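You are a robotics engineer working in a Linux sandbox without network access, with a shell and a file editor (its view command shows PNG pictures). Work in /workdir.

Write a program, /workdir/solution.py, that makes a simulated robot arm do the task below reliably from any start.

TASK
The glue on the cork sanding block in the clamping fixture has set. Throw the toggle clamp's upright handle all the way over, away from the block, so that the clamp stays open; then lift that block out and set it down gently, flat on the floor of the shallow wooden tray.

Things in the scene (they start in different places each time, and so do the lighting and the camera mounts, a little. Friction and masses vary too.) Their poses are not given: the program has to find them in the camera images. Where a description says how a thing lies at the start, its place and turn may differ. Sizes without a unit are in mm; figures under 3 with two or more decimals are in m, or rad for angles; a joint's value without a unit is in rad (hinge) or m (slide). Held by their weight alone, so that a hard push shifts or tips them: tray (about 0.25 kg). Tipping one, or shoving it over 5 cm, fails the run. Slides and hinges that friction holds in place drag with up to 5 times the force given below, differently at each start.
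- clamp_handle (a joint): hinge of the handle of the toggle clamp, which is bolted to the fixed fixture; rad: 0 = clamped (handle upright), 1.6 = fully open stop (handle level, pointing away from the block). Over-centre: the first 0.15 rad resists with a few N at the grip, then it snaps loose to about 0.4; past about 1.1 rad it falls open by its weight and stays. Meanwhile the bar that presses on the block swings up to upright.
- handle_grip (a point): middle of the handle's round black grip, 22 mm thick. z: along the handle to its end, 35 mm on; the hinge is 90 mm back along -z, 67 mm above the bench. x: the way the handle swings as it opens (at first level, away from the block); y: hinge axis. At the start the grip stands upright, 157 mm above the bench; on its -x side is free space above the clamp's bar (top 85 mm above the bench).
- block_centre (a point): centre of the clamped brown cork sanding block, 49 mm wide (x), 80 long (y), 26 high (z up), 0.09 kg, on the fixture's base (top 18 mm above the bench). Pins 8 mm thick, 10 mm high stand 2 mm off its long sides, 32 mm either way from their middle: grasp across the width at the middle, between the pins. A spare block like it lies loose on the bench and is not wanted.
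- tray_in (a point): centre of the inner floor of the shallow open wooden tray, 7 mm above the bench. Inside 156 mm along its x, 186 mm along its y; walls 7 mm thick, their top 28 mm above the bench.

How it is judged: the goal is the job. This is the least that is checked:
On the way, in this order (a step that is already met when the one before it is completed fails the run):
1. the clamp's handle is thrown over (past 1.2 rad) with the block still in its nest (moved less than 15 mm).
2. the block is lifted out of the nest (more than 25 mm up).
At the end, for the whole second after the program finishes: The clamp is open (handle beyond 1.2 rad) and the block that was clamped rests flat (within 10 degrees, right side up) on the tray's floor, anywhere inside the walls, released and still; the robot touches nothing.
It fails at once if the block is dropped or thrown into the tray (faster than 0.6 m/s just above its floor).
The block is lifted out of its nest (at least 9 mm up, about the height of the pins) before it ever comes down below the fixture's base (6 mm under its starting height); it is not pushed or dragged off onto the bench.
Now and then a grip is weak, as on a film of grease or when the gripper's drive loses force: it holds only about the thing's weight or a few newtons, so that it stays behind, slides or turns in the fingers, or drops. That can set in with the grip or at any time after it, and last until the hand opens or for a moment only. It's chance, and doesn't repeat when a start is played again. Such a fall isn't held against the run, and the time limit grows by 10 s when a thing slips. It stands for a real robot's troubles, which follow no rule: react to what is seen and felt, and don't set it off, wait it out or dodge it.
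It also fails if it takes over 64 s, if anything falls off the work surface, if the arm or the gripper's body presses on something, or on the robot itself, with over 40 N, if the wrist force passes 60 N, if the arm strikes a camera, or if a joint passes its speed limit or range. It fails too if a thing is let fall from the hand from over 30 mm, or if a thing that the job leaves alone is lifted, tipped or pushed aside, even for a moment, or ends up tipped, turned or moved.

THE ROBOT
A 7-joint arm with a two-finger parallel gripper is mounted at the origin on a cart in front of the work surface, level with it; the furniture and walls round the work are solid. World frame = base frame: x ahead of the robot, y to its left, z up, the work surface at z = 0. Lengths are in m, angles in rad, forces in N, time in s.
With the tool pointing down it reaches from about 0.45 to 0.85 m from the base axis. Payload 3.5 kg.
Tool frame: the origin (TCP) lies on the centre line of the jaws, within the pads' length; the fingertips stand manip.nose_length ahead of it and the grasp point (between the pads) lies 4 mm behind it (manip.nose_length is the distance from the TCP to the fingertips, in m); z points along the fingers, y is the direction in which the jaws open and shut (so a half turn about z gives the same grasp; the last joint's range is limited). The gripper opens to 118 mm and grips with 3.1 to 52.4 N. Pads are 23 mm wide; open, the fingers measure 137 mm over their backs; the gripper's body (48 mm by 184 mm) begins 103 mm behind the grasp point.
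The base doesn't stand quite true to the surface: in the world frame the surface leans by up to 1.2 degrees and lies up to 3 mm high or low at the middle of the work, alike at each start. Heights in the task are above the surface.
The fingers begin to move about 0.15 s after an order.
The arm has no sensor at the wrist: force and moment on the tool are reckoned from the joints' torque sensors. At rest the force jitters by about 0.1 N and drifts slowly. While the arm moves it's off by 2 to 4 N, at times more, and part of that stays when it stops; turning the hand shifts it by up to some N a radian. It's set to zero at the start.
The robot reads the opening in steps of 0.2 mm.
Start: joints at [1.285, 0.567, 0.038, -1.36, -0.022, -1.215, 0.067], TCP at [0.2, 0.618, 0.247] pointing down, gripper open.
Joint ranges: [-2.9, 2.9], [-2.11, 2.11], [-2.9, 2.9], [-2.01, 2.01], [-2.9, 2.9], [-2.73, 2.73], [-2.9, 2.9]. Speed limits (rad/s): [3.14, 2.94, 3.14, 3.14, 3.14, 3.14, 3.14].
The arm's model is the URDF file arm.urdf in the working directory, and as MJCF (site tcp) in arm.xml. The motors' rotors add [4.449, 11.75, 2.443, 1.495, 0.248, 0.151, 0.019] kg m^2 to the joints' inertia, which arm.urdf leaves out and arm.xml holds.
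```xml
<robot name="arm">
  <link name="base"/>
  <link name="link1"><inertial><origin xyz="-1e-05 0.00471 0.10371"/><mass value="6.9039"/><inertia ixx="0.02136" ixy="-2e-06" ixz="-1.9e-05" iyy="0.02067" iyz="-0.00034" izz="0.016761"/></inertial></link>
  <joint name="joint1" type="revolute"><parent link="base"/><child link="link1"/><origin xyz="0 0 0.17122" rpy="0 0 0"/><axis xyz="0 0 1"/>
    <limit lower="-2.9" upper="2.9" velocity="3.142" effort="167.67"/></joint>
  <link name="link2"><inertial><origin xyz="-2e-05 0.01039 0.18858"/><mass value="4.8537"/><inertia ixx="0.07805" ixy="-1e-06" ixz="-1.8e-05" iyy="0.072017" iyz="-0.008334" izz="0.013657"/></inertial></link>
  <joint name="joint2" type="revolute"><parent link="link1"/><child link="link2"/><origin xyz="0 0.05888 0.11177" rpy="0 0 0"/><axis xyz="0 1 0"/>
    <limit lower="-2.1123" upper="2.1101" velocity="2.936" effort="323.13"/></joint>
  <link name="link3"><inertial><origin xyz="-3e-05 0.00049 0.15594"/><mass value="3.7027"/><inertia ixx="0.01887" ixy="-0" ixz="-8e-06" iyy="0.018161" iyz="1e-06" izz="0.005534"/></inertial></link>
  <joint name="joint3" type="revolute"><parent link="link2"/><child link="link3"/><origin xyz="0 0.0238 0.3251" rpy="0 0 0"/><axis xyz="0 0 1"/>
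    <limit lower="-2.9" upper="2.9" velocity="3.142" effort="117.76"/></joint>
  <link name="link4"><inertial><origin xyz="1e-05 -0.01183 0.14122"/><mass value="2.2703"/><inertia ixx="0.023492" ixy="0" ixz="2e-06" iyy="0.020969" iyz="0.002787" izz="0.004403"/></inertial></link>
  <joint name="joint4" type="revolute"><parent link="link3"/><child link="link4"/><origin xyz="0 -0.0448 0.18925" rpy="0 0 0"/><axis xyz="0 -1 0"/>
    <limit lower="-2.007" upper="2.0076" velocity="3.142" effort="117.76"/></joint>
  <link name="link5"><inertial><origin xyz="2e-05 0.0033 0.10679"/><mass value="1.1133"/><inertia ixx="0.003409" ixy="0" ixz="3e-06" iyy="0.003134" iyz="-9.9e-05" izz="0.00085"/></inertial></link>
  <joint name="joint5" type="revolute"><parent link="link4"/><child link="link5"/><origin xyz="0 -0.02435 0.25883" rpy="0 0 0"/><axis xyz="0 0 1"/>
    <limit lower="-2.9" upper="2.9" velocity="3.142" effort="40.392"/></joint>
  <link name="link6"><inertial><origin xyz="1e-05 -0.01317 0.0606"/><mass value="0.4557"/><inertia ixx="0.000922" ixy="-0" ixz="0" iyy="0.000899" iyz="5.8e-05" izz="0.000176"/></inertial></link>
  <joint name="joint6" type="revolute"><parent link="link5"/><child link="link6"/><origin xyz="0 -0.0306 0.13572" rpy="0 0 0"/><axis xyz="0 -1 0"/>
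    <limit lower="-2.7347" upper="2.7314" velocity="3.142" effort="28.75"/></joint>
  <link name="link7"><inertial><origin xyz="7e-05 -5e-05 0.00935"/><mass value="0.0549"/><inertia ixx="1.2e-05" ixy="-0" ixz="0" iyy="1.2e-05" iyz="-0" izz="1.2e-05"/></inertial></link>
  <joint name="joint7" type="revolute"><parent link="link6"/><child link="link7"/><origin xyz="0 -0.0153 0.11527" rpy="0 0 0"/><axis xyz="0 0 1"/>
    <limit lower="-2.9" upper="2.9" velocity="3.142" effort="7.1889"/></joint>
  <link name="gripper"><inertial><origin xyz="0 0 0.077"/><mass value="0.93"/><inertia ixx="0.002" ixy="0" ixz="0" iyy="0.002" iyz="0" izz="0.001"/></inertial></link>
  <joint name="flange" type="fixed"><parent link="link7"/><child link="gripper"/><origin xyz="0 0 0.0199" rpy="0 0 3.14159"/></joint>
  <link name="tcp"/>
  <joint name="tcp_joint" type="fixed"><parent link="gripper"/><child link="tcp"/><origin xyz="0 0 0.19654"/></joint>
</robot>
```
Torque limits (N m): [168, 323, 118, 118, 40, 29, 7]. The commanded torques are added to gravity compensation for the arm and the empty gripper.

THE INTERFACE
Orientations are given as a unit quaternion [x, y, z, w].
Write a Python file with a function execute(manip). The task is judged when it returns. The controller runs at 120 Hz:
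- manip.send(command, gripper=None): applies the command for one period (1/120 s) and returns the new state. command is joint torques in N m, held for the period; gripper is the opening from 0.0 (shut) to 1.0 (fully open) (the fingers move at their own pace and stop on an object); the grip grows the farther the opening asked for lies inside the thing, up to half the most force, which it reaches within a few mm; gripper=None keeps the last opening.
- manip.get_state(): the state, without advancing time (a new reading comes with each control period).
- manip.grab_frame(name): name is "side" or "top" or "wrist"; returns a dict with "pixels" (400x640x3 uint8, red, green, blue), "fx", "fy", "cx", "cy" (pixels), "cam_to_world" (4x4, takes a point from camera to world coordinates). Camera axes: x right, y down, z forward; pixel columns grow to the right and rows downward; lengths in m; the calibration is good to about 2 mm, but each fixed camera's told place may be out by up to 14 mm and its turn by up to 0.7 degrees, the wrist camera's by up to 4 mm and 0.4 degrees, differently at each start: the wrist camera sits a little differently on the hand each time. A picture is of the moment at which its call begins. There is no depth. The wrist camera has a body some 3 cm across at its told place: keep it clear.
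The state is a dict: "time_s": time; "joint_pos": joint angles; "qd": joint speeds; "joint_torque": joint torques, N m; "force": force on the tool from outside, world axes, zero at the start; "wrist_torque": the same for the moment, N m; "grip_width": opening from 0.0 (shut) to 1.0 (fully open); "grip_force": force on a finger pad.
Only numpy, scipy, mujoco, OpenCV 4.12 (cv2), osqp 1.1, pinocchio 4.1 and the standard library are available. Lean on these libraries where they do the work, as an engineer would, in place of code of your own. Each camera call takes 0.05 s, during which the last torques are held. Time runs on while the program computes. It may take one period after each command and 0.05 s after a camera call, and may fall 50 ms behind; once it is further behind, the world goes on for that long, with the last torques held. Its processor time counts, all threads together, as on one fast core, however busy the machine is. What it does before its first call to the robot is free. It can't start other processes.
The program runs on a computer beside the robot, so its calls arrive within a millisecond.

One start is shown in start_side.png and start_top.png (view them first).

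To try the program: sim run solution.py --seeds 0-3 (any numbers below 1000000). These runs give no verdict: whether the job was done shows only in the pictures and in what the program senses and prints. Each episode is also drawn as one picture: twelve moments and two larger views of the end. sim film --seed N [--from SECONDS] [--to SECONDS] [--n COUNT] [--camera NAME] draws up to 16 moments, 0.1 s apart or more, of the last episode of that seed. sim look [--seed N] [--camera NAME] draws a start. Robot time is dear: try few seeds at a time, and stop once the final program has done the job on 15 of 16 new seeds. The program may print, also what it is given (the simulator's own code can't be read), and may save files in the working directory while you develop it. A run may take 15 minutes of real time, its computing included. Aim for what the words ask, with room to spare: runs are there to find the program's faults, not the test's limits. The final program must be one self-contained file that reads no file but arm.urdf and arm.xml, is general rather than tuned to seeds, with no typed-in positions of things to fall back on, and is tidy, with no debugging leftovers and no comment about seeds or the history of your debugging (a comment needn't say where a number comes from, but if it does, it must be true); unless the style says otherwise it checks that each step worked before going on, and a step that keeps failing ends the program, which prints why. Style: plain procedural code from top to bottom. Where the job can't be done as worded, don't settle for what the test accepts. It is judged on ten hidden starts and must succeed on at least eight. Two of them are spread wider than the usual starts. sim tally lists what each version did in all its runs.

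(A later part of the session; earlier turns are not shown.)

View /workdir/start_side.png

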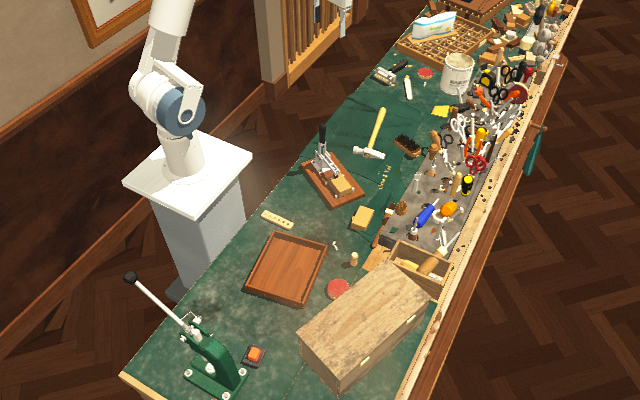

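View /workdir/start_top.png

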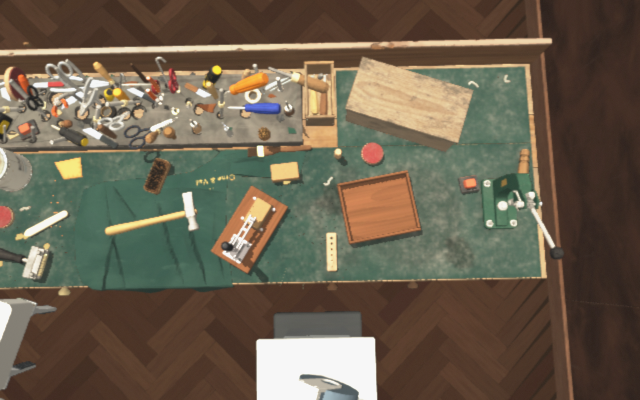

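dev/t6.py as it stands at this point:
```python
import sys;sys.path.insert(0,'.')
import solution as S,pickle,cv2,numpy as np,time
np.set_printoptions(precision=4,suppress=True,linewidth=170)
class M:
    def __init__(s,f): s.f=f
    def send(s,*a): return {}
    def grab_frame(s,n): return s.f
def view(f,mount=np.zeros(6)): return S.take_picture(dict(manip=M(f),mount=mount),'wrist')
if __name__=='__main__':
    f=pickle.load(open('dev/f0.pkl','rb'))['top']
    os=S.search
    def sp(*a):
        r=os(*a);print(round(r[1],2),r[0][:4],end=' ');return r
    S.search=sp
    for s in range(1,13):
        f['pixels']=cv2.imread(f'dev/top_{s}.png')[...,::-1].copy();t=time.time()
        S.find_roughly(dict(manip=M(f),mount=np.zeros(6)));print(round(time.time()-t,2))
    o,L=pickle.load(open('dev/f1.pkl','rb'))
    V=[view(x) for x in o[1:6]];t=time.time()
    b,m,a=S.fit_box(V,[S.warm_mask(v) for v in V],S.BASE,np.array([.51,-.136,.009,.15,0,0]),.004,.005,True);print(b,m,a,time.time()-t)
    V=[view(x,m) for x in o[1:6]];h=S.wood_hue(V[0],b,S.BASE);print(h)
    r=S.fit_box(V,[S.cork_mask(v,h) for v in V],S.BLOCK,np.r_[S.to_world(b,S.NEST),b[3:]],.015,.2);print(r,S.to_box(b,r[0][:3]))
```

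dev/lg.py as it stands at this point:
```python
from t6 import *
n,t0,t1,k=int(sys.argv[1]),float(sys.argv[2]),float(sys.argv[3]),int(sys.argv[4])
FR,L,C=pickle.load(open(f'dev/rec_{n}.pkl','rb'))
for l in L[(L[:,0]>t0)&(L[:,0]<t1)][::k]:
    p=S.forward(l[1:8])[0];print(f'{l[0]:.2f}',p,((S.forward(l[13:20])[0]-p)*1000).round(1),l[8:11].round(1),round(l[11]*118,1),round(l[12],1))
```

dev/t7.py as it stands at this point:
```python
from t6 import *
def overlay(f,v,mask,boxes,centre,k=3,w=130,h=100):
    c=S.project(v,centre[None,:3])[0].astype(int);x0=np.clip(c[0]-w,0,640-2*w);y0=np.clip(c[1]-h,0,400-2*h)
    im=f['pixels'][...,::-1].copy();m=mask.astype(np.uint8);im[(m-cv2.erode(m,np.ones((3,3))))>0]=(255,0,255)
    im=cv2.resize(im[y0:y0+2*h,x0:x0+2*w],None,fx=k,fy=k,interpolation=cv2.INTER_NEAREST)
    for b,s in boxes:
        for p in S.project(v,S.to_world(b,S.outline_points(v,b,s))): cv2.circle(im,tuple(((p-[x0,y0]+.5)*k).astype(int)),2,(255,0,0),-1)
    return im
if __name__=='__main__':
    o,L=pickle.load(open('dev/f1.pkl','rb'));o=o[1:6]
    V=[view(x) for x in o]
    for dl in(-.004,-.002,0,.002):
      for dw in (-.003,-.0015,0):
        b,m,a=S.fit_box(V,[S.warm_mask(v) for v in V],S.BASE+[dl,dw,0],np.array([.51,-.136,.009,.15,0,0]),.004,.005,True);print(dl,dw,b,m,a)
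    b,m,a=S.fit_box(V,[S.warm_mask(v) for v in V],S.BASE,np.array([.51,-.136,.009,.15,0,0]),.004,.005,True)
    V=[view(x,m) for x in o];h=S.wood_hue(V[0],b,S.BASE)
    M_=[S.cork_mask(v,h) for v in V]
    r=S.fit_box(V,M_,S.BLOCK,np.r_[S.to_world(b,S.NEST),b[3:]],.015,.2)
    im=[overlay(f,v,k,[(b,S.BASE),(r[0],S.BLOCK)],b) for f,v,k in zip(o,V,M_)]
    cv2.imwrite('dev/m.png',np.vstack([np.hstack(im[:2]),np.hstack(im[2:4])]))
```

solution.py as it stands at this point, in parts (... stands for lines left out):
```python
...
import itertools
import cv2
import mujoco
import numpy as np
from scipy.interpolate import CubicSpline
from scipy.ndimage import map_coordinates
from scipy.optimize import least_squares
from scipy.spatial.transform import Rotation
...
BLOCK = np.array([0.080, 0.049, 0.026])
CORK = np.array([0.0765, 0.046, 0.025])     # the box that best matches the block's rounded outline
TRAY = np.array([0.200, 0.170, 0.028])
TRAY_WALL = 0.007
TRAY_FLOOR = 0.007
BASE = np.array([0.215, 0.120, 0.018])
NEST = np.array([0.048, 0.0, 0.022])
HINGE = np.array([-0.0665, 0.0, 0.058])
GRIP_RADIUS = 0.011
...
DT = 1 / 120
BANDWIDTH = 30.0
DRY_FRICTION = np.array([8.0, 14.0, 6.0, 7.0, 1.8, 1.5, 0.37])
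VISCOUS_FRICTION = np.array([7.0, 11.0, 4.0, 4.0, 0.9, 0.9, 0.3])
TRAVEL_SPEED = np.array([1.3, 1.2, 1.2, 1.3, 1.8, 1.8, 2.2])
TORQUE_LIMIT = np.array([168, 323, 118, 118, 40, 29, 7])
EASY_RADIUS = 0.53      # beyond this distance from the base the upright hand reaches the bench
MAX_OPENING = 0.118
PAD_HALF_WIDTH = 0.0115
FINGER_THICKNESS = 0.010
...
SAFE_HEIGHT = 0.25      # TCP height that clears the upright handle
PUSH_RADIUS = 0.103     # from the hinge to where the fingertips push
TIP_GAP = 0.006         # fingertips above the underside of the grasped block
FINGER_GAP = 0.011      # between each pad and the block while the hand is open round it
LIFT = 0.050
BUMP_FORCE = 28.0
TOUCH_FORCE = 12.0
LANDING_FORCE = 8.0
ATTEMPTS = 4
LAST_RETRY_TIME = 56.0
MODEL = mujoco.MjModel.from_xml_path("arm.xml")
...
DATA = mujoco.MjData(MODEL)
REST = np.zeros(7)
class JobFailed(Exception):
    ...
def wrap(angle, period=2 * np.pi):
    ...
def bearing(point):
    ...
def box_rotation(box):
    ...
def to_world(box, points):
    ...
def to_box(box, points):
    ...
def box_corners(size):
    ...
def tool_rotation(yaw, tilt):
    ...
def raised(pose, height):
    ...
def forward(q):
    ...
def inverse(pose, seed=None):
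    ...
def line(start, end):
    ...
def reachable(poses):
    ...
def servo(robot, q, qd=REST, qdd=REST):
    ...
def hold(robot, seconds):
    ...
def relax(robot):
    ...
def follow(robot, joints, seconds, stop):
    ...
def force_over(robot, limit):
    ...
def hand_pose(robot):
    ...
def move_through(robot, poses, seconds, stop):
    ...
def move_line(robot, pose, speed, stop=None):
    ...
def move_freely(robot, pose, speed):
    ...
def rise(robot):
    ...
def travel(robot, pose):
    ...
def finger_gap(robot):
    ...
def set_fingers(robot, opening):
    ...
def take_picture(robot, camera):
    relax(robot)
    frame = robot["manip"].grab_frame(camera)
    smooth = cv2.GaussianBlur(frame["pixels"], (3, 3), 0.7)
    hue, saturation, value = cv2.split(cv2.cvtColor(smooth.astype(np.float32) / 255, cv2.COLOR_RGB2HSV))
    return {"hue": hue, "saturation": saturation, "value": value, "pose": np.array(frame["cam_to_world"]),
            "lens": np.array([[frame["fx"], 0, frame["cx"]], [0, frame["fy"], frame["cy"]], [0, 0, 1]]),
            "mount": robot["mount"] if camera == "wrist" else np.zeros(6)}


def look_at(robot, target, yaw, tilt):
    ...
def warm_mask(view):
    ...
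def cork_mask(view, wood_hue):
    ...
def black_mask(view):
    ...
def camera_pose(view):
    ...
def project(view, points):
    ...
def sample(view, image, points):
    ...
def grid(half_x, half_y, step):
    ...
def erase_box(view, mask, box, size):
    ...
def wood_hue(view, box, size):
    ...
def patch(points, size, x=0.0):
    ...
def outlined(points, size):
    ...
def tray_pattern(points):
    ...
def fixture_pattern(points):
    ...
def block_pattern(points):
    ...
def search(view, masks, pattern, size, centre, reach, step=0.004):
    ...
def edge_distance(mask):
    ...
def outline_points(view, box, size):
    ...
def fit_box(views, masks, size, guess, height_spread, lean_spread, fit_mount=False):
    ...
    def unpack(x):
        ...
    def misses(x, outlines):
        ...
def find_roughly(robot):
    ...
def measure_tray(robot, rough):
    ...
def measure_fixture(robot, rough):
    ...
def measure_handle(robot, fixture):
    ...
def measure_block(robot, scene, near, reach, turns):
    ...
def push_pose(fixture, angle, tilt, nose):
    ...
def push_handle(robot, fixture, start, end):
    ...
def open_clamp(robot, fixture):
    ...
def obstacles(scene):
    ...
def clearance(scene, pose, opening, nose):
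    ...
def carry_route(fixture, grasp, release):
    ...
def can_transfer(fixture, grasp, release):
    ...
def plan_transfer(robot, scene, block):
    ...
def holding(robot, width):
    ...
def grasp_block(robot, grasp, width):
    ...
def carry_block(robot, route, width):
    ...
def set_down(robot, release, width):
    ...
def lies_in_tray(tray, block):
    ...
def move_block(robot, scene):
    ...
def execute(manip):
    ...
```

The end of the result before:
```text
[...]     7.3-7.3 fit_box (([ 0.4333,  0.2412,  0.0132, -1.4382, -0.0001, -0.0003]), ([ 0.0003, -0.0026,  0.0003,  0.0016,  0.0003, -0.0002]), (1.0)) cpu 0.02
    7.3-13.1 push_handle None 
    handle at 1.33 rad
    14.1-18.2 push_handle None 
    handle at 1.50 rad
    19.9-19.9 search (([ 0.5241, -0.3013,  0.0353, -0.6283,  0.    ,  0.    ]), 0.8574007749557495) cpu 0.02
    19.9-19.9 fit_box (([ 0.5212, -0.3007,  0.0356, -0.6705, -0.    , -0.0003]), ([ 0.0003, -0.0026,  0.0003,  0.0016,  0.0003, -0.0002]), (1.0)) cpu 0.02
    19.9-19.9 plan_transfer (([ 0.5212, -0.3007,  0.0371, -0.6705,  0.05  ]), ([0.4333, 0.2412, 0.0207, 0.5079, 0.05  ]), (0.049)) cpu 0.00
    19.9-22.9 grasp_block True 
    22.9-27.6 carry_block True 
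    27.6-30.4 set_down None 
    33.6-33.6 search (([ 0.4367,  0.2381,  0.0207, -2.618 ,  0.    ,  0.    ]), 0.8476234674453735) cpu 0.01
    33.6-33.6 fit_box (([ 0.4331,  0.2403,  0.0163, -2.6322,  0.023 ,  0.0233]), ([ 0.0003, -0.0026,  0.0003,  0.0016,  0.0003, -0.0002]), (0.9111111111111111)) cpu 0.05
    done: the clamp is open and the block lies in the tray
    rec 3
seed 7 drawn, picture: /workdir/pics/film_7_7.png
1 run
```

```bash
cd /workdir; cat > dev/pk.py <<'E'
from t6 import *
from scipy.ndimage import median_filter
for n in sys.argv[1:]:
    FR,L,C=pickle.load(open(f'dev/rec_{n}.pkl','rb'))
    F=L[:,8:11];d=np.linalg.norm(F-median_filter(F,(241,1)),axis=1);k=np.where(d>7)[0]
    print(n,[(round(L[g[0],0],2).item(),round(L[g[-1],0],2).item(),round(d[g].max()).__int__()) for g in np.split(k,np.where(np.diff(k)>30)[0]+1) if len(g)])
E
python3 dev/pk.py 1 2 3; python3 dev/lg.py 1 12.8 15 8;echo;  python3 dev/lg.py 1 24.6 26.4 5; echo; python3 dev/lg.py 2 29.6 31.2 5
```

View /workdir/pics/film_6_11.png

```text
1 [(25.47, 25.72, 31)]
2 [(30.32, 30.58, 29)]
3 [(29.79, 30.07, 22)]
12.81 [0.3055 0.1756 0.1414] [ 0.  -0.1  0.9] [0.5 2.1 1.9] 6.0 0.0
12.88 [0.3054 0.1756 0.1357] [0.1 0.  0.6] [1.7 3.1 2. ] 6.0 0.0
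12.94 [0.3055 0.1754 0.1321] [0.  0.2 0.4] [1.3 1.9 0.6] 6.0 0.0
13.01 [0.3057 0.1753 0.1304] [-0.2  0.3  0.1] [1.4 2.3 1.5] 6.0 0.0
13.07 [0.3058 0.1753 0.13  ] [-0.2  0.3 -0.1] [1.4 2.5 2.1] 6.0 0.0
13.14 [0.3058 0.1753 0.13  ] [-0.2  0.3 -0.2] [1.5 2.6 2.3] 6.0 0.0
13.21 [0.3058 0.1753 0.13  ] [-0.3  0.3 -0.2] [1.5 2.4 2.2] 6.0 0.0
13.28 [0.3055 0.1752 0.1299] [-0.2  0.5 -0.4] [0.8 2.4 2.6] 6.0 0.0
13.34 [0.3049 0.1749 0.1289] [-0.1  0.8  0.1] [1.3 1.5 2.3] 6.0 0.0
13.41 [0.3041 0.1754 0.1278] [0.1 0.4 0.3] [1.9 1.8 1.9] 6.0 0.0
13.47 [0.3031 0.1759 0.1265] [0.1 0.1 0.3] [2.7 1.2 1.7] 6.0 0.0
13.54 [0.3019 0.1764 0.1249] [ 0.2 -0.2  0.4] [1.6 1.8 2.1] 6.0 0.0
13.61 [0.3005 0.1767 0.1229] [ 0.3 -0.3  0.4] [0.1 0.2 2.8] 6.0 0.0
13.68 [0.2991 0.1769 0.1207] [ 0.3 -0.2  0.4] [2.6 0.9 1.5] 6.0 0.0
13.74 [0.2976 0.1771 0.1182] [ 0.3 -0.2  0.4] [2.1 1.2 0.8] 6.0 0.0
13.81 [0.2961 0.1773 0.1155] [ 0.2 -0.1  0.4] [0.7 1.4 3.8] 6.0 0.7
13.88 [0.2948 0.1775 0.1126] [ 0.1 -0.   0.4] [2.4 1.6 1.2] 6.0 0.0
13.94 [0.2933 0.1778 0.1099] [ 0.2 -0.1  0.4] [1.5 1.7 2.9] 6.0 0.0
14.01 [0.2922 0.1779 0.1072] [ 0.1 -0.   0.3] [2.  1.6 2.8] 6.0 0.4
14.07 [0.2911 0.1781 0.1047] [0.1 0.  0.3] [2.4 0.5 3.7] 6.0 0.0
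14.14 [0.2902 0.1782 0.1026] [0.1 0.1 0.2] [1.8 0.6 2.8] 6.0 0.0
14.21 [0.2896 0.1783 0.1007] [0.  0.1 0.2] [1.2 2.4 3.1] 6.0 0.0
14.28 [0.2892 0.1782 0.0993] [-0.   0.3  0.1] [1.1 2.9 3.1] 6.0 0.0
14.34 [0.2889 0.178  0.0983] [-0.2  0.5  0.1] [1.2 2.1 2.1] 6.0 0.0
14.41 [0.2889 0.178  0.0978] [-0.4  0.5 -0. ] [0.8 1.  2.4] 6.0 0.0
14.47 [0.289  0.178  0.0977] [-0.5  0.6 -0.3] [0.8 1.  2.7] 6.0 0.0
14.54 [0.289  0.178  0.0977] [-0.5  0.6 -0.4] [0.9 0.8 2.6] 6.0 0.0
14.61 [0.289  0.178  0.0978] [-0.5  0.5 -0.2] [0.7 1.4 1.8] 6.0 0.0
14.68 [0.2886 0.1783 0.1009] [-0.2  0.3 -0.1] [1.5 0.6 1.4] 6.0 0.0
14.74 [0.2882 0.1792 0.1109] [ 0.2 -0.6 -1. ] [ 0.7  2.4 -0.9] 6.0 0.0
14.81 [0.2881 0.1795 0.1274] [ 0.3 -0.9 -2. ] [ 0.3  1.2 -1.3] 6.0 0.0
14.88 [0.2881 0.1793 0.1491] [ 0.3 -0.7 -2.7] [0.7 2.1 0.2] 6.0 0.0
14.94 [0.2882 0.1791 0.1736] [ 0.2 -0.5 -3. ] [ 1.4  0.4 -0.5] 6.0 0.0

24.61 [ 0.5146 -0.1953  0.0475] [-0.2  0.1  0.2] [-2.6  2.1  1.3] 49.1 26.2
24.65 [ 0.5145 -0.1951  0.0468] [-0.1 -0.1  0.3] [-3.6  1.8  1.6] 49.1 26.1
24.69 [ 0.5144 -0.195   0.0461] [-0.  -0.2  0.4] [-3.3  1.6  0.9] 49.1 26.2
24.73 [ 0.5143 -0.1951  0.0453] [ 0.1 -0.1  0.4] [-3.5  1.8  0. ] 49.1 26.1
24.77 [ 0.5144 -0.195   0.0446] [ 0.1 -0.2  0.4] [-3.1  1.6  0.5] 49.1 26.1
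24.82 [ 0.5144 -0.1949  0.0437] [ 0.1 -0.3  0.5] [-2.2  1.1 -0.5] 49.1 26.2
24.86 [ 0.5144 -0.1949  0.0428] [ 0.1 -0.4  0.4] [-1.4  1.2  0. ] 49.1 26.1
24.90 [ 0.5143 -0.1949  0.0418] [ 0.1 -0.4  0.4] [-1.4  2.1 -0.7] 49.1 26.1
24.94 [ 0.5143 -0.1949  0.0408] [ 0.1 -0.3  0.4] [-0.9  1.6 -0.7] 49.1 26.1
24.98 [ 0.5144 -0.1949  0.0397] [ 0.1 -0.3  0.4] [-2.   2.1  0.9] 49.1 26.1
25.02 [ 0.5144 -0.1949  0.0386] [ 0.1 -0.3  0.4] [-0.1  2.4  0.7] 49.1 26.1
25.07 [ 0.5144 -0.1949  0.0375] [ 0.  -0.3  0.4] [-1.   2.   0.9] 49.1 26.1
25.11 [ 0.5144 -0.1949  0.0363] [ 0.  -0.3  0.4] [-0.5  0.6 -0.1] 49.1 26.1
25.15 [ 0.5144 -0.1949  0.0351] [ 0.  -0.3  0.4] [-2.2  1.2  0.1] 49.1 26.1
25.19 [ 0.5144 -0.1949  0.0339] [ 0.  -0.3  0.4] [-1.7 -0.2  0.8] 49.1 26.1
25.23 [ 0.5144 -0.1949  0.0326] [ 0.  -0.3  0.4] [-1.5  2.4  1. ] 49.1 26.2
25.27 [ 0.5144 -0.1949  0.0314] [-0.  -0.3  0.3] [-1.4  0.6  1.1] 49.1 26.1
25.32 [ 0.5145 -0.1949  0.0302] [-0.  -0.3  0.3] [-2.2  0.5  0.8] 49.1 26.1
25.36 [ 0.5145 -0.1949  0.029 ] [-0.  -0.3  0.3] [-2.3  1.   0.6] 49.1 26.1
25.40 [ 0.5145 -0.1949  0.0277] [-0.1 -0.3  0.3] [-2.6  1.3  2. ] 49.1 26.1
25.44 [ 0.5145 -0.1949  0.0265] [-0.1 -0.3  0.3] [-1.3  1.9  0.9] 49.1 26.2
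25.48 [ 0.5146 -0.1949  0.0259] [-0.  0. -0.] [-4.5  5.8 27.3] 49.1 26.3
25.52 [ 0.5146 -0.1949  0.0259] [-0.  0.  0.] [-4.6  6.2 28.1] 49.1 26.3
25.57 [ 0.5146 -0.1949  0.026 ] [-0.  0. -0.] [-4.7  6.3 28.3] 49.1 26.3
25.61 [ 0.5146 -0.1949  0.0259] [-0.  0.  0.] [-4.7  6.3 28.3] 49.1 26.3
25.65 [ 0.5146 -0.1949  0.0259] [-0.  0.  0.] [-4.7  6.2 28.4] 49.1 26.3
25.69 [ 0.5145 -0.195   0.0259] [0. 0. 0.] [-4.6  6.3 28.5] 49.1 26.3
25.73 [ 0.5146 -0.1949  0.0259] [-0.1  0.   0.1] [-0.7  2.   7.4] 49.3 2.0
25.77 [ 0.5145 -0.195   0.0258] [0.  0.  0.1] [-0.2  2.2  3.1] 54.0 0.0
25.82 [ 0.5144 -0.1949  0.0257] [0.1 0.  0.2] [-1.1  1.5  1.3] 61.5 0.0
25.86 [ 0.5144 -0.1949  0.0257] [ 0.1 -0.   0.2] [-1.   2.   1.6] 67.1 0.0
25.90 [ 0.5145 -0.1949  0.0257] [ 0.1 -0.   0.2] [-0.8  2.   2. ] 69.3 0.0
25.94 [ 0.5145 -0.1949  0.0257] [0.1 0.  0.2] [-0.3  1.7  2.4] 70.4 0.0
25.98 [ 0.5145 -0.1949  0.0257] [0.1 0.  0.2] [-0.7  1.9  2.4] 70.8 0.0
26.02 [ 0.5145 -0.1949  0.0257] [ 0.1 -0.   0.2] [-0.8  1.7  2.3] 70.8 0.0
26.07 [ 0.5145 -0.1949  0.0257] [ 0.1 -0.   0.2] [-0.9  1.6  2.3] 71.0 0.0
26.11 [ 0.5145 -0.1949  0.0258] [ 0.1 -0.   0.2] [-1.2  1.7  1.9] 71.0 0.0
26.15 [ 0.5147 -0.195   0.0265] [-0.2  0.1  0. ] [-1.4  2.   2. ] 71.0 0.0
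26.19 [ 0.5145 -0.1949  0.0283] [ 0.   0.  -0.2] [-3.1  2.6 -0.9] 71.0 0.0
26.23 [ 0.5145 -0.1949  0.0316] [ 0.1 -0.  -0.6] [-3.1  0.7 -2. ] 71.2 0.0
26.27 [ 0.5145 -0.1949  0.0366] [ 0.1  0.  -1. ] [-3.2  1.6 -1.5] 75.9 0.0
26.32 [ 0.5145 -0.1949  0.0433] [ 0.   0.  -1.4] [-2.2  1.8 -0.7] 83.7 0.0
26.36 [ 0.5145 -0.1949  0.0517] [ 0.   0.  -1.7] [-2.7  2.3 -1.4] 92.5 0.0

29.61 [0.5725 0.2531 0.036 ] [ 0.2 -0.1  0.5] [-1.2  2.1 -0.2] 49.1 26.1
29.65 [0.5726 0.2531 0.0351] [ 0.2 -0.   0.4] [-2.1  1.8 -0.2] 49.1 26.1
29.69 [0.5726 0.2531 0.0341] [ 0.2 -0.1  0.4] [-1.5  1.8  0.1] 49.1 26.1
29.73 [0.5726 0.2531 0.033 ] [ 0.2 -0.1  0.4] [-1.1  1.3  0.4] 49.1 26.1
29.77 [0.5726 0.2532 0.0319] [ 0.2 -0.1  0.4] [-1.4  0.9 -1. ] 49.1 26.1
29.82 [0.5726 0.2531 0.0307] [ 0.2 -0.1  0.4] [-1.2  1.9 -0.2] 49.1 26.1
29.86 [0.5726 0.2532 0.0295] [ 0.2 -0.1  0.4] [-0.6  2.7 -0.4] 49.1 26.1
29.90 [0.5726 0.2532 0.0283] [ 0.1 -0.1  0.4] [-2.5  1.8 -0.1] 49.1 26.1
29.94 [0.5726 0.2532 0.027 ] [ 0.1 -0.1  0.3] [-1.6  1.5 -0.1] 49.1 26.1
29.98 [0.5727 0.2532 0.0258] [ 0.1 -0.1  0.3] [-0.7  1.2  0.3] 49.1 26.1
30.02 [0.5727 0.2532 0.0246] [ 0.1 -0.1  0.3] [-0.8  1.6 -0.5] 49.1 26.1
30.07 [0.5726 0.2534 0.0234] [ 0.2 -0.3  0.3] [-1.3  1.6 -0.4] 49.1 26.1
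30.11 [0.5726 0.2535 0.0221] [ 0.2 -0.4  0.3] [-1.3  1.2 -0.5] 49.1 26.1
30.15 [0.5725 0.2535 0.0209] [ 0.2 -0.4  0.3] [-2.   2.2 -0.5] 49.1 26.1
30.19 [0.5726 0.2535 0.0197] [ 0.2 -0.4  0.3] [-2.7  3.3 -0.7] 49.1 26.1
30.23 [0.5726 0.2536 0.0186] [ 0.2 -0.5  0.3] [-2.   2.4 -1.1] 49.1 26.1
30.27 [0.5726 0.2535 0.0175] [ 0.2 -0.5  0.2] [-2.6  2.1 -1.3] 49.1 26.1
30.32 [0.5727 0.2536 0.0165] [ 0.  -0.5  0.1] [-3.9  0.9 16.2] 49.1 26.1
30.36 [0.5727 0.2535 0.0165] [-0.  0.  0.] [-6.   1.3 25.4] 49.1 26.2
30.40 [0.5727 0.2535 0.0165] [-0.  0.  0.] [-5.8  1.2 24.9] 49.1 26.2
30.44 [0.5727 0.2535 0.0165] [-0.  0.  0.] [-5.8  1.1 24.8] 49.1 26.2
30.48 [0.5727 0.2536 0.0165] [-0. -0.  0.] [-5.8  1.1 24.8] 49.1 26.2
30.52 [0.5727 0.2536 0.0165] [-0. -0.  0.] [-5.8  1.1 24.8] 49.1 26.2
30.57 [0.5727 0.2535 0.0165] [-0.  0.  0.] [-5.8  1.1 24.8] 49.1 26.2
30.61 [0.5725 0.2535 0.0161] [0.2 0.  0.4] [-3.3  2.5 -0.7] 50.6 0.0
30.65 [0.5726 0.2535 0.0163] [0.1 0.  0.2] [-2.3  2.5  2. ] 56.8 0.0
30.69 [0.5726 0.2535 0.0163] [0.1 0.  0.2] [-1.7  2.7  2.2] 64.3 0.0
30.73 [0.5726 0.2535 0.0162] [0.1 0.  0.3] [-2.7  2.8  1.1] 68.2 0.0
30.77 [0.5726 0.2535 0.0162] [0.1 0.  0.3] [-2.7  2.9  0.9] 69.9 0.0
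30.82 [0.5726 0.2535 0.0162] [0.1 0.  0.2] [-2.4  3.1  1. ] 70.6 0.0
30.86 [0.5726 0.2535 0.0162] [0.1 0.  0.3] [-2.3  3.1  1.1] 70.8 0.0
30.90 [0.5726 0.2535 0.0162] [0.1 0.  0.3] [-2.6  2.9  1. ] 71.0 0.0
30.94 [0.5726 0.2535 0.0162] [0.1 0.  0.3] [-2.6  3.2  1. ] 71.0 0.0
30.98 [0.5726 0.2535 0.0164] [0.1 0.  0.3] [-3.   3.  -0.3] 71.0 0.0
31.02 [0.5729 0.2537 0.0175] [-0.2 -0.2 -0. ] [-1.3  2.6 -1.1] 71.0 0.0
31.07 [0.5726 0.2536 0.0197] [ 0.1 -0.  -0.3] [-1.1  1.4 -1.6] 71.0 0.0
31.11 [0.5726 0.2536 0.0233] [ 0.1 -0.  -0.6] [-1.1  1.4 -1.7] 72.7 0.0
31.15 [0.5726 0.2537 0.0286] [ 0.1 -0.1 -1. ] [-2.1  1.6 -2.3] 79.0 0.0
31.19 [0.5726 0.2539 0.0356] [ 0.1 -0.3 -1.4] [-1.1  0.6 -0.5] 87.1 0.0
```

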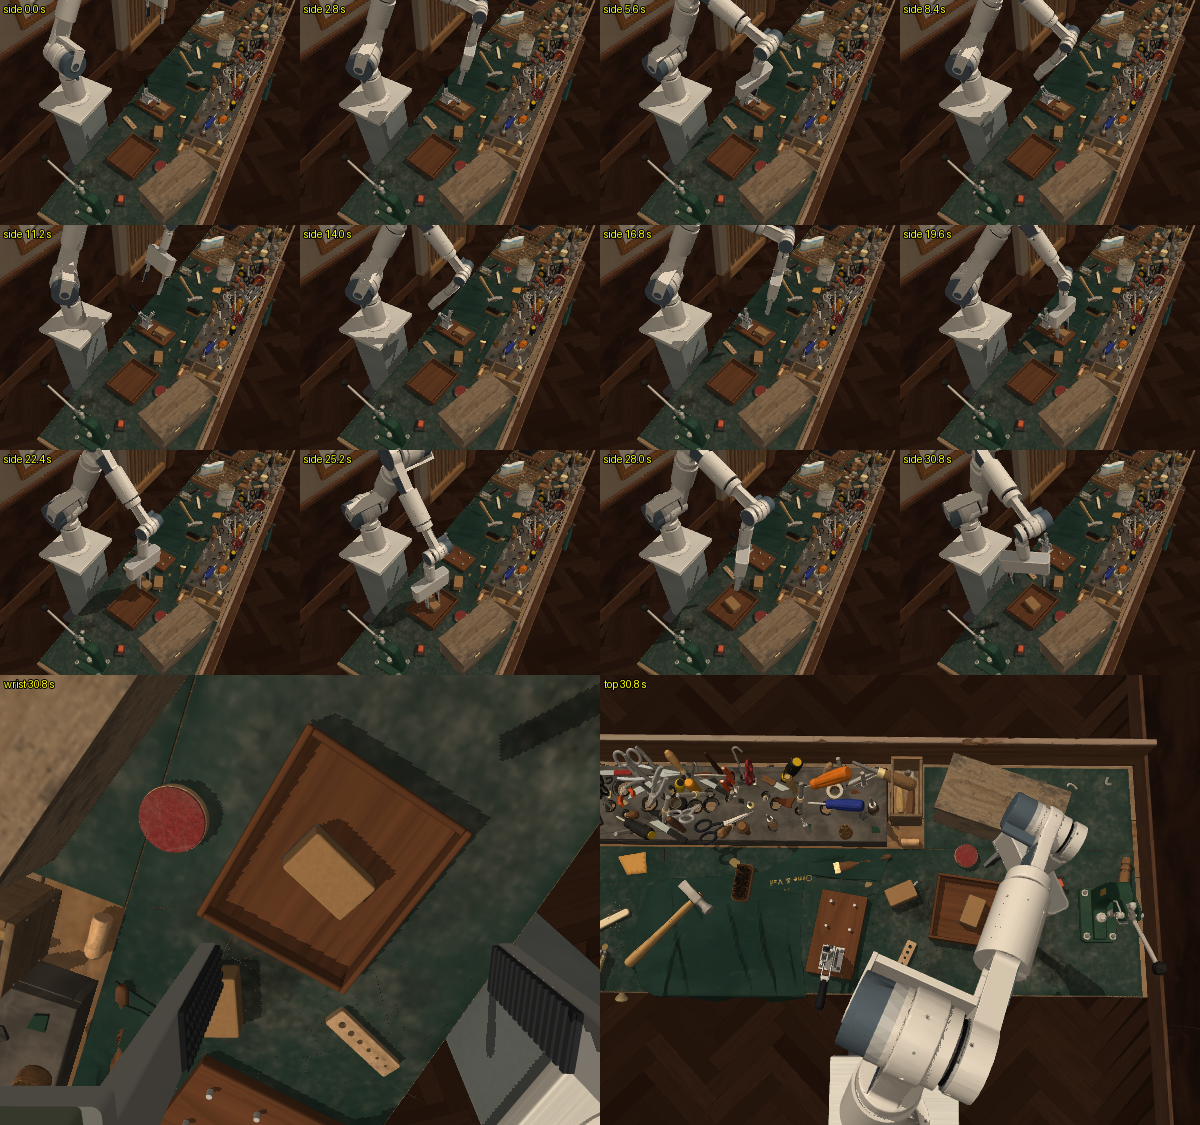

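```bash
cd /workdir; cat > dev/t10.py <<'E'
from t7 import *
ims=[]
for n,i in ((0,5),(1,6)):
    FR,L,C=pickle.load(open(f'dev/rec_{n}.pkl','rb'))
    fx,m,_=[c[3] for c in C if c[0]=='fit_box'][0]
    v=view(FR[i],m)
    X,Z=np.meshgrid(np.arange(-.22,0,.0003),np.arange(.2,0,-.0003))
    P=S.to_world(fx,np.stack([X,0*X,Z-.009],-1))
    im=cv2.remap(FR[i]['pixels'][...,::-1].copy(),S.project(v,P).astype(np.float32),None,cv2.INTER_CUBIC)
    for k in np.arange(0,.22,.02): a=int(k/.0003);cv2.line(im,(a,0),(a,700),(255,0,0));cv2.line(im,(0,a),(750,a),(255,0,0))
    ims.append(im)
cv2.imwrite('dev/m.png',np.hstack(ims))
for x,y in((.41,.12),(.43,.15),(.43,.3),(.46,.12),(.5,.15),(.58,.3)):
  o=[]
  for yaw in(-1,-.6,0,.3,.6,1):
    fx=np.array([x,y,.009,yaw,0,0])
    o.append(next((round(t,2).item() for t in np.arange(.25,1.3,.05) if S.reachable([S.push_pose(fx,a,t,.008) for a in(1.55,1.2,0)])),None))
  print(x,y,o)
E
python3 dev/t10.py
```

View /workdir/dev/m.png

```text
0.41 0.12 [1.1, 0.9, 0.85, 0.9, 0.95, 1.15]
0.43 0.15 [0.85, 0.75, 0.75, 0.75, 0.8, 0.95]
0.43 0.3 [0.25, 0.25, 0.4, 0.45, 0.5, 0.5]
0.46 0.12 [0.6, 0.6, 0.65, 0.7, 0.7, 0.85]
0.5 0.15 [0.25, 0.35, 0.45, 0.5, 0.5, 0.55]
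0.58 0.3 [0.25, 0.25, 0.25, 0.25, 0.25, 0.25]
```

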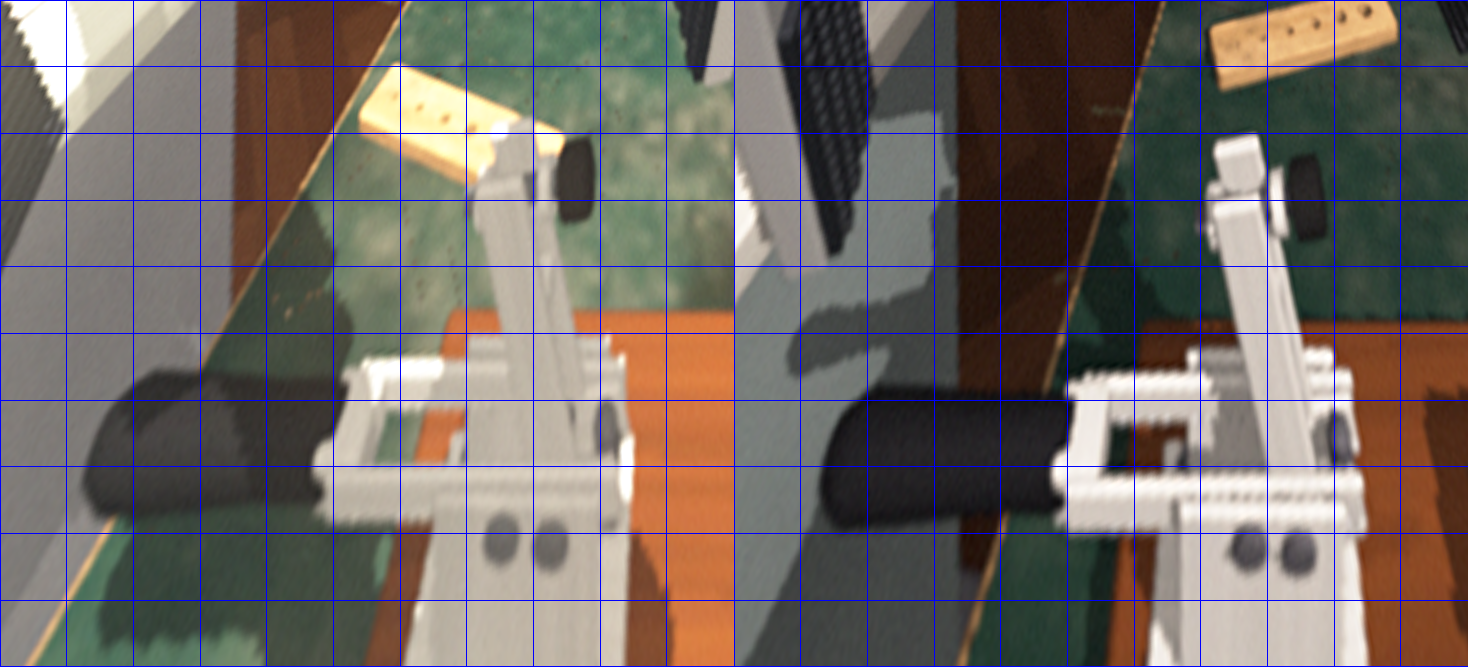

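```bash
cd /workdir; cat > dev/t11.py <<'E'
from t7 import *
ims=[]
for n in map(int,sys.argv[1:]):
    FR,L,C=pickle.load(open(f'dev/rec_{n}.pkl','rb'))
    fits=[c for c in C if c[0]=='fit_box'];fx,m,_=fits[0][3];h=[c[3] for c in C if c[0]=='wood_hue'][1]
    row=[]
    for i,b,s in((2,fx,S.BASE),(fits[2][1]-1,fits[2][3][0],S.CORK),(fits[-1][1]-2,fits[-1][3][0],S.CORK),(fits[-1][1]-1,fits[-1][3][0],S.CORK)):
        v=view(FR[i],m);row.append(overlay(FR[i],v,S.cork_mask(v,h),[(b,s)],b,2,110,100))
        w=S.warm_mask(v)&(v['hue']<36);P=S.to_world(b,S.grid(.07,.06,.002));H=S.sample(v,v['hue']*w,P);Vv=S.sample(v,v['value'],P)
        print(n,i,np.histogram(H[Vv<.97],np.arange(17,37))[0],np.histogram(H[Vv>=.97],np.arange(21,37))[0])
    ims.append(np.hstack(row))
cv2.imwrite('dev/m.png',np.vstack(ims))
E
python3 dev/t11.py 1 2 3
```

View /workdir/dev/m.png

```text
1 2 [  14    9   37  310  785 1174  212    6   10   12   14   36    6   26   68   11    0    1    0] [0 0 0 0 0 0 0 0 0 0 0 0 0 0 0]
1 7 [  11    8   13   38  145  380 1213  835  104   19   11   16   19   42   18   19   24   16    0] [0 0 0 0 0 0 0 0 0 0 0 0 0 0 0]
1 8 [   3    2    2  132  442 1547  989  106   13   26   33   23    6   18    2    3   22   45    4] [0 0 0 0 0 0 0 0 0 0 0 0 0 0 0]
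1 9 [   2    4   23  240  341 1422 1154   46   29   13   15   45   62   18   28    2    6    0    0] [0 0 0 0 0 0 0 0 0 0 0 0 0 0 0]
2 2 [  4   4   6   8  88 512 199 167 346 442 475 306  80  26  30  32  70 475  84] [0 1 0 0 0 0 0 0 0 1 0 0 0 0 0]
2 7 [ 14   5   5   9 240 628 167 428 552 565 223  41  27  64  36 108 181   2   1] [0 0 0 0 0 0 0 0 0 0 0 0 0 0 0]
2 8 [  7   3   2   8  47 158 110 398 734 804 392 168  71  66  19   6   2   1   0] [ 0  0  0  0  0  0  0  0  4 15  2  0  0  0  0]
2 9 [   2    5    5   42  679 1109  447  534   90   31   26   21   23   90   81  158    6    0    0] [0 0 0 0 0 0 0 0 0 0 0 0 0 0 0]
3 2 [  9  37 234 380 604 684 278 245 159  49  13  28 159 148  22  20   8   4   1] [0 0 0 0 0 0 0 0 0 0 0 0 0 0 0]
3 7 [  6  50 382 524 624 631 250 282  95  21   9  26 116  33  20  12   8   7   1] [0 0 0 0 0 0 0 0 0 0 0 0 0 0 0]
3 8 [  2  19 121 280 405 476 410 456 349 433  67  19  83  33  16  13   3   1   1] [ 0  1  0  1  0  0 39 35  2  0  1  0  0  0  0]
3 9 [  5  52 384 784 414 250 542 301 148  85  56  30 316 560  51   9   1   1   0] [ 0  0  0  0  0 17 38  6  0  0  0  0  0  0  0]
```

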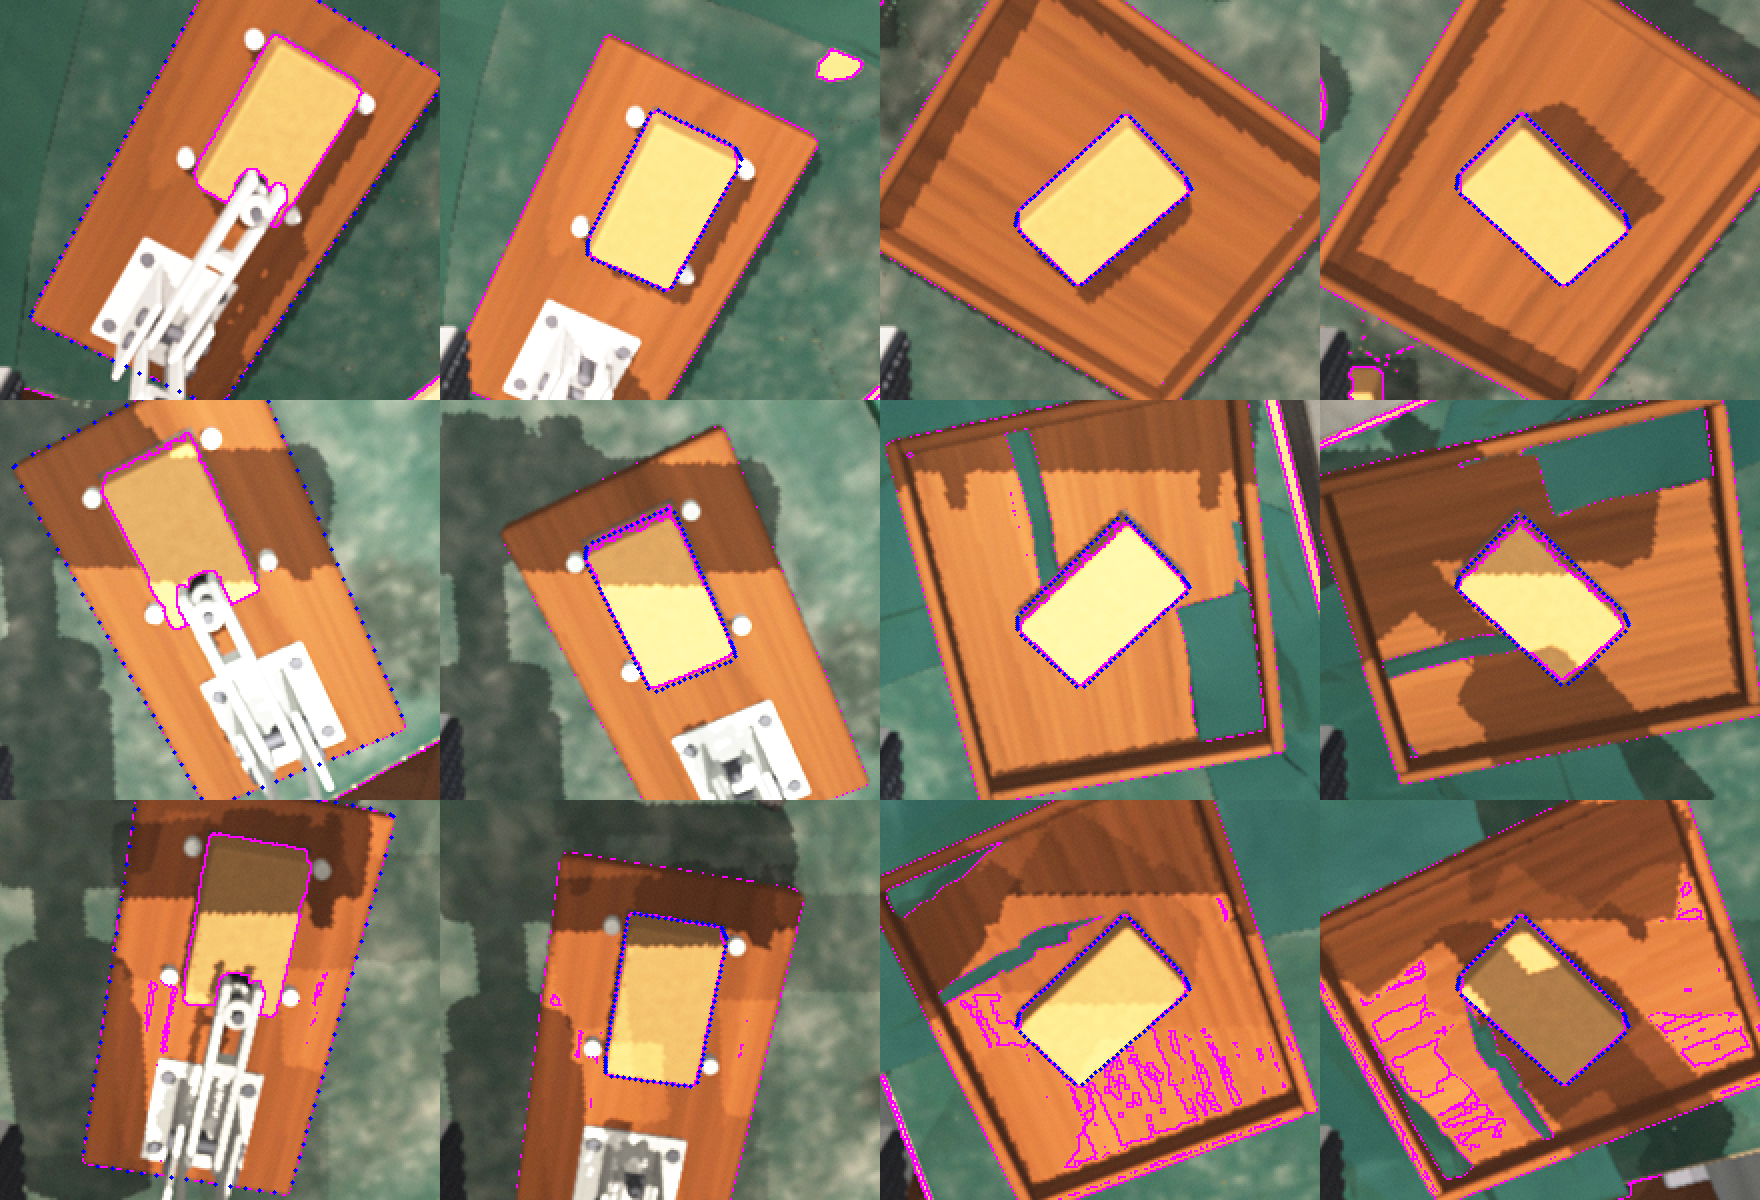

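```bash
cd /workdir; cat > dev/t12.py <<'E'
from t7 import *
for n in map(int,sys.argv[1:]):
    FR,L,C=pickle.load(open(f'dev/rec_{n}.pkl','rb'))
    fits=[c for c in C if c[0]=='fit_box'];fx,m,_=fits[0][3]
    W=[];K=[]
    for c in fits[2:]:
      for i in ([c[1]-1] if c is fits[2] else [c[1]-2,c[1]-1]):
        v=view(FR[i],m);b=c[3][0];one=np.ones((400,640),bool)
        a=np.stack([v['hue'],v['value'],v['saturation']],-1)
        K.append(a[cv2.erode((~S.erase_box(v,one,b,S.CORK)).astype(np.uint8),np.ones((5,5)))>0])
        W.append(a[S.erase_box(v,one,b,S.CORK+.012)&~S.erase_box(v,one,b,S.CORK+[.05,.05,0])&S.warm_mask(v)])
    for nm,A,p in(('wood',np.vstack(W),95),('cork',np.vstack(K),5)):
        print(n,nm,' '.join(f'{np.percentile(A[k,0],p):5.1f}' if (k:=(A[:,1]>lo)&(A[:,1]<=hi)).sum()>30 else '    -' for lo,hi in zip(E:=[.2,.4,.5,.6,.7,.75,.8,.85,.9,.94,.97,1],E[1:])) if False else '',end='')
        E=[.2,.4,.5,.6,.7,.75,.8,.85,.9,.94,.97,1]
        for lo,hi in zip(E,E[1:]):
            k=(A[:,1]>lo)&(A[:,1]<=hi);print(f'{np.percentile(A[k,0],p):6.1f}' if k.sum()>30 else '     -',end='')
        print('  minS',np.percentile(A[:,2],2).round(2))
E
sed -i "/if False else/c\        print(n,nm,end='')" dev/t12.py; echo "        .2    .4    .5    .6    .7   .75    .8   .85    .9   .94   .97"; python3 dev/t12.py 0 1 2 3
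```

```text
        .2    .4    .5    .6    .7   .75    .8   .85    .9   .94   .97
0 wood     -  33.7  22.1  22.4  22.4  22.9  23.4  23.8     -     -     -  minS 0.5
0 cork     -     -     -     -  28.6  29.2  29.3  30.7  33.1  35.8  42.9  minS 0.46
1 wood     -  34.8  24.5  23.1  23.2  23.5  24.0  24.6  25.7     -     -  minS 0.67
1 cork     -     -     -  28.4     -  30.0  30.2  30.9  32.5  35.2  45.5  minS 0.42
2 wood  24.8  23.3  23.2  27.6  27.0  25.0  25.0  25.9  27.5  29.2  31.0  minS 0.62
2 cork     -     -  29.6  30.3  31.1  31.6  31.8  32.6  34.5  37.1  49.7  minS 0.31
3 wood  23.5  21.7  21.8  23.4  22.8  22.6  23.1  23.8  25.6  27.5  28.7  minS 0.59
3 cork     -  28.7  28.8  29.4  29.2  30.0  31.4  32.3  34.3  37.2  41.4  minS 0.41
```

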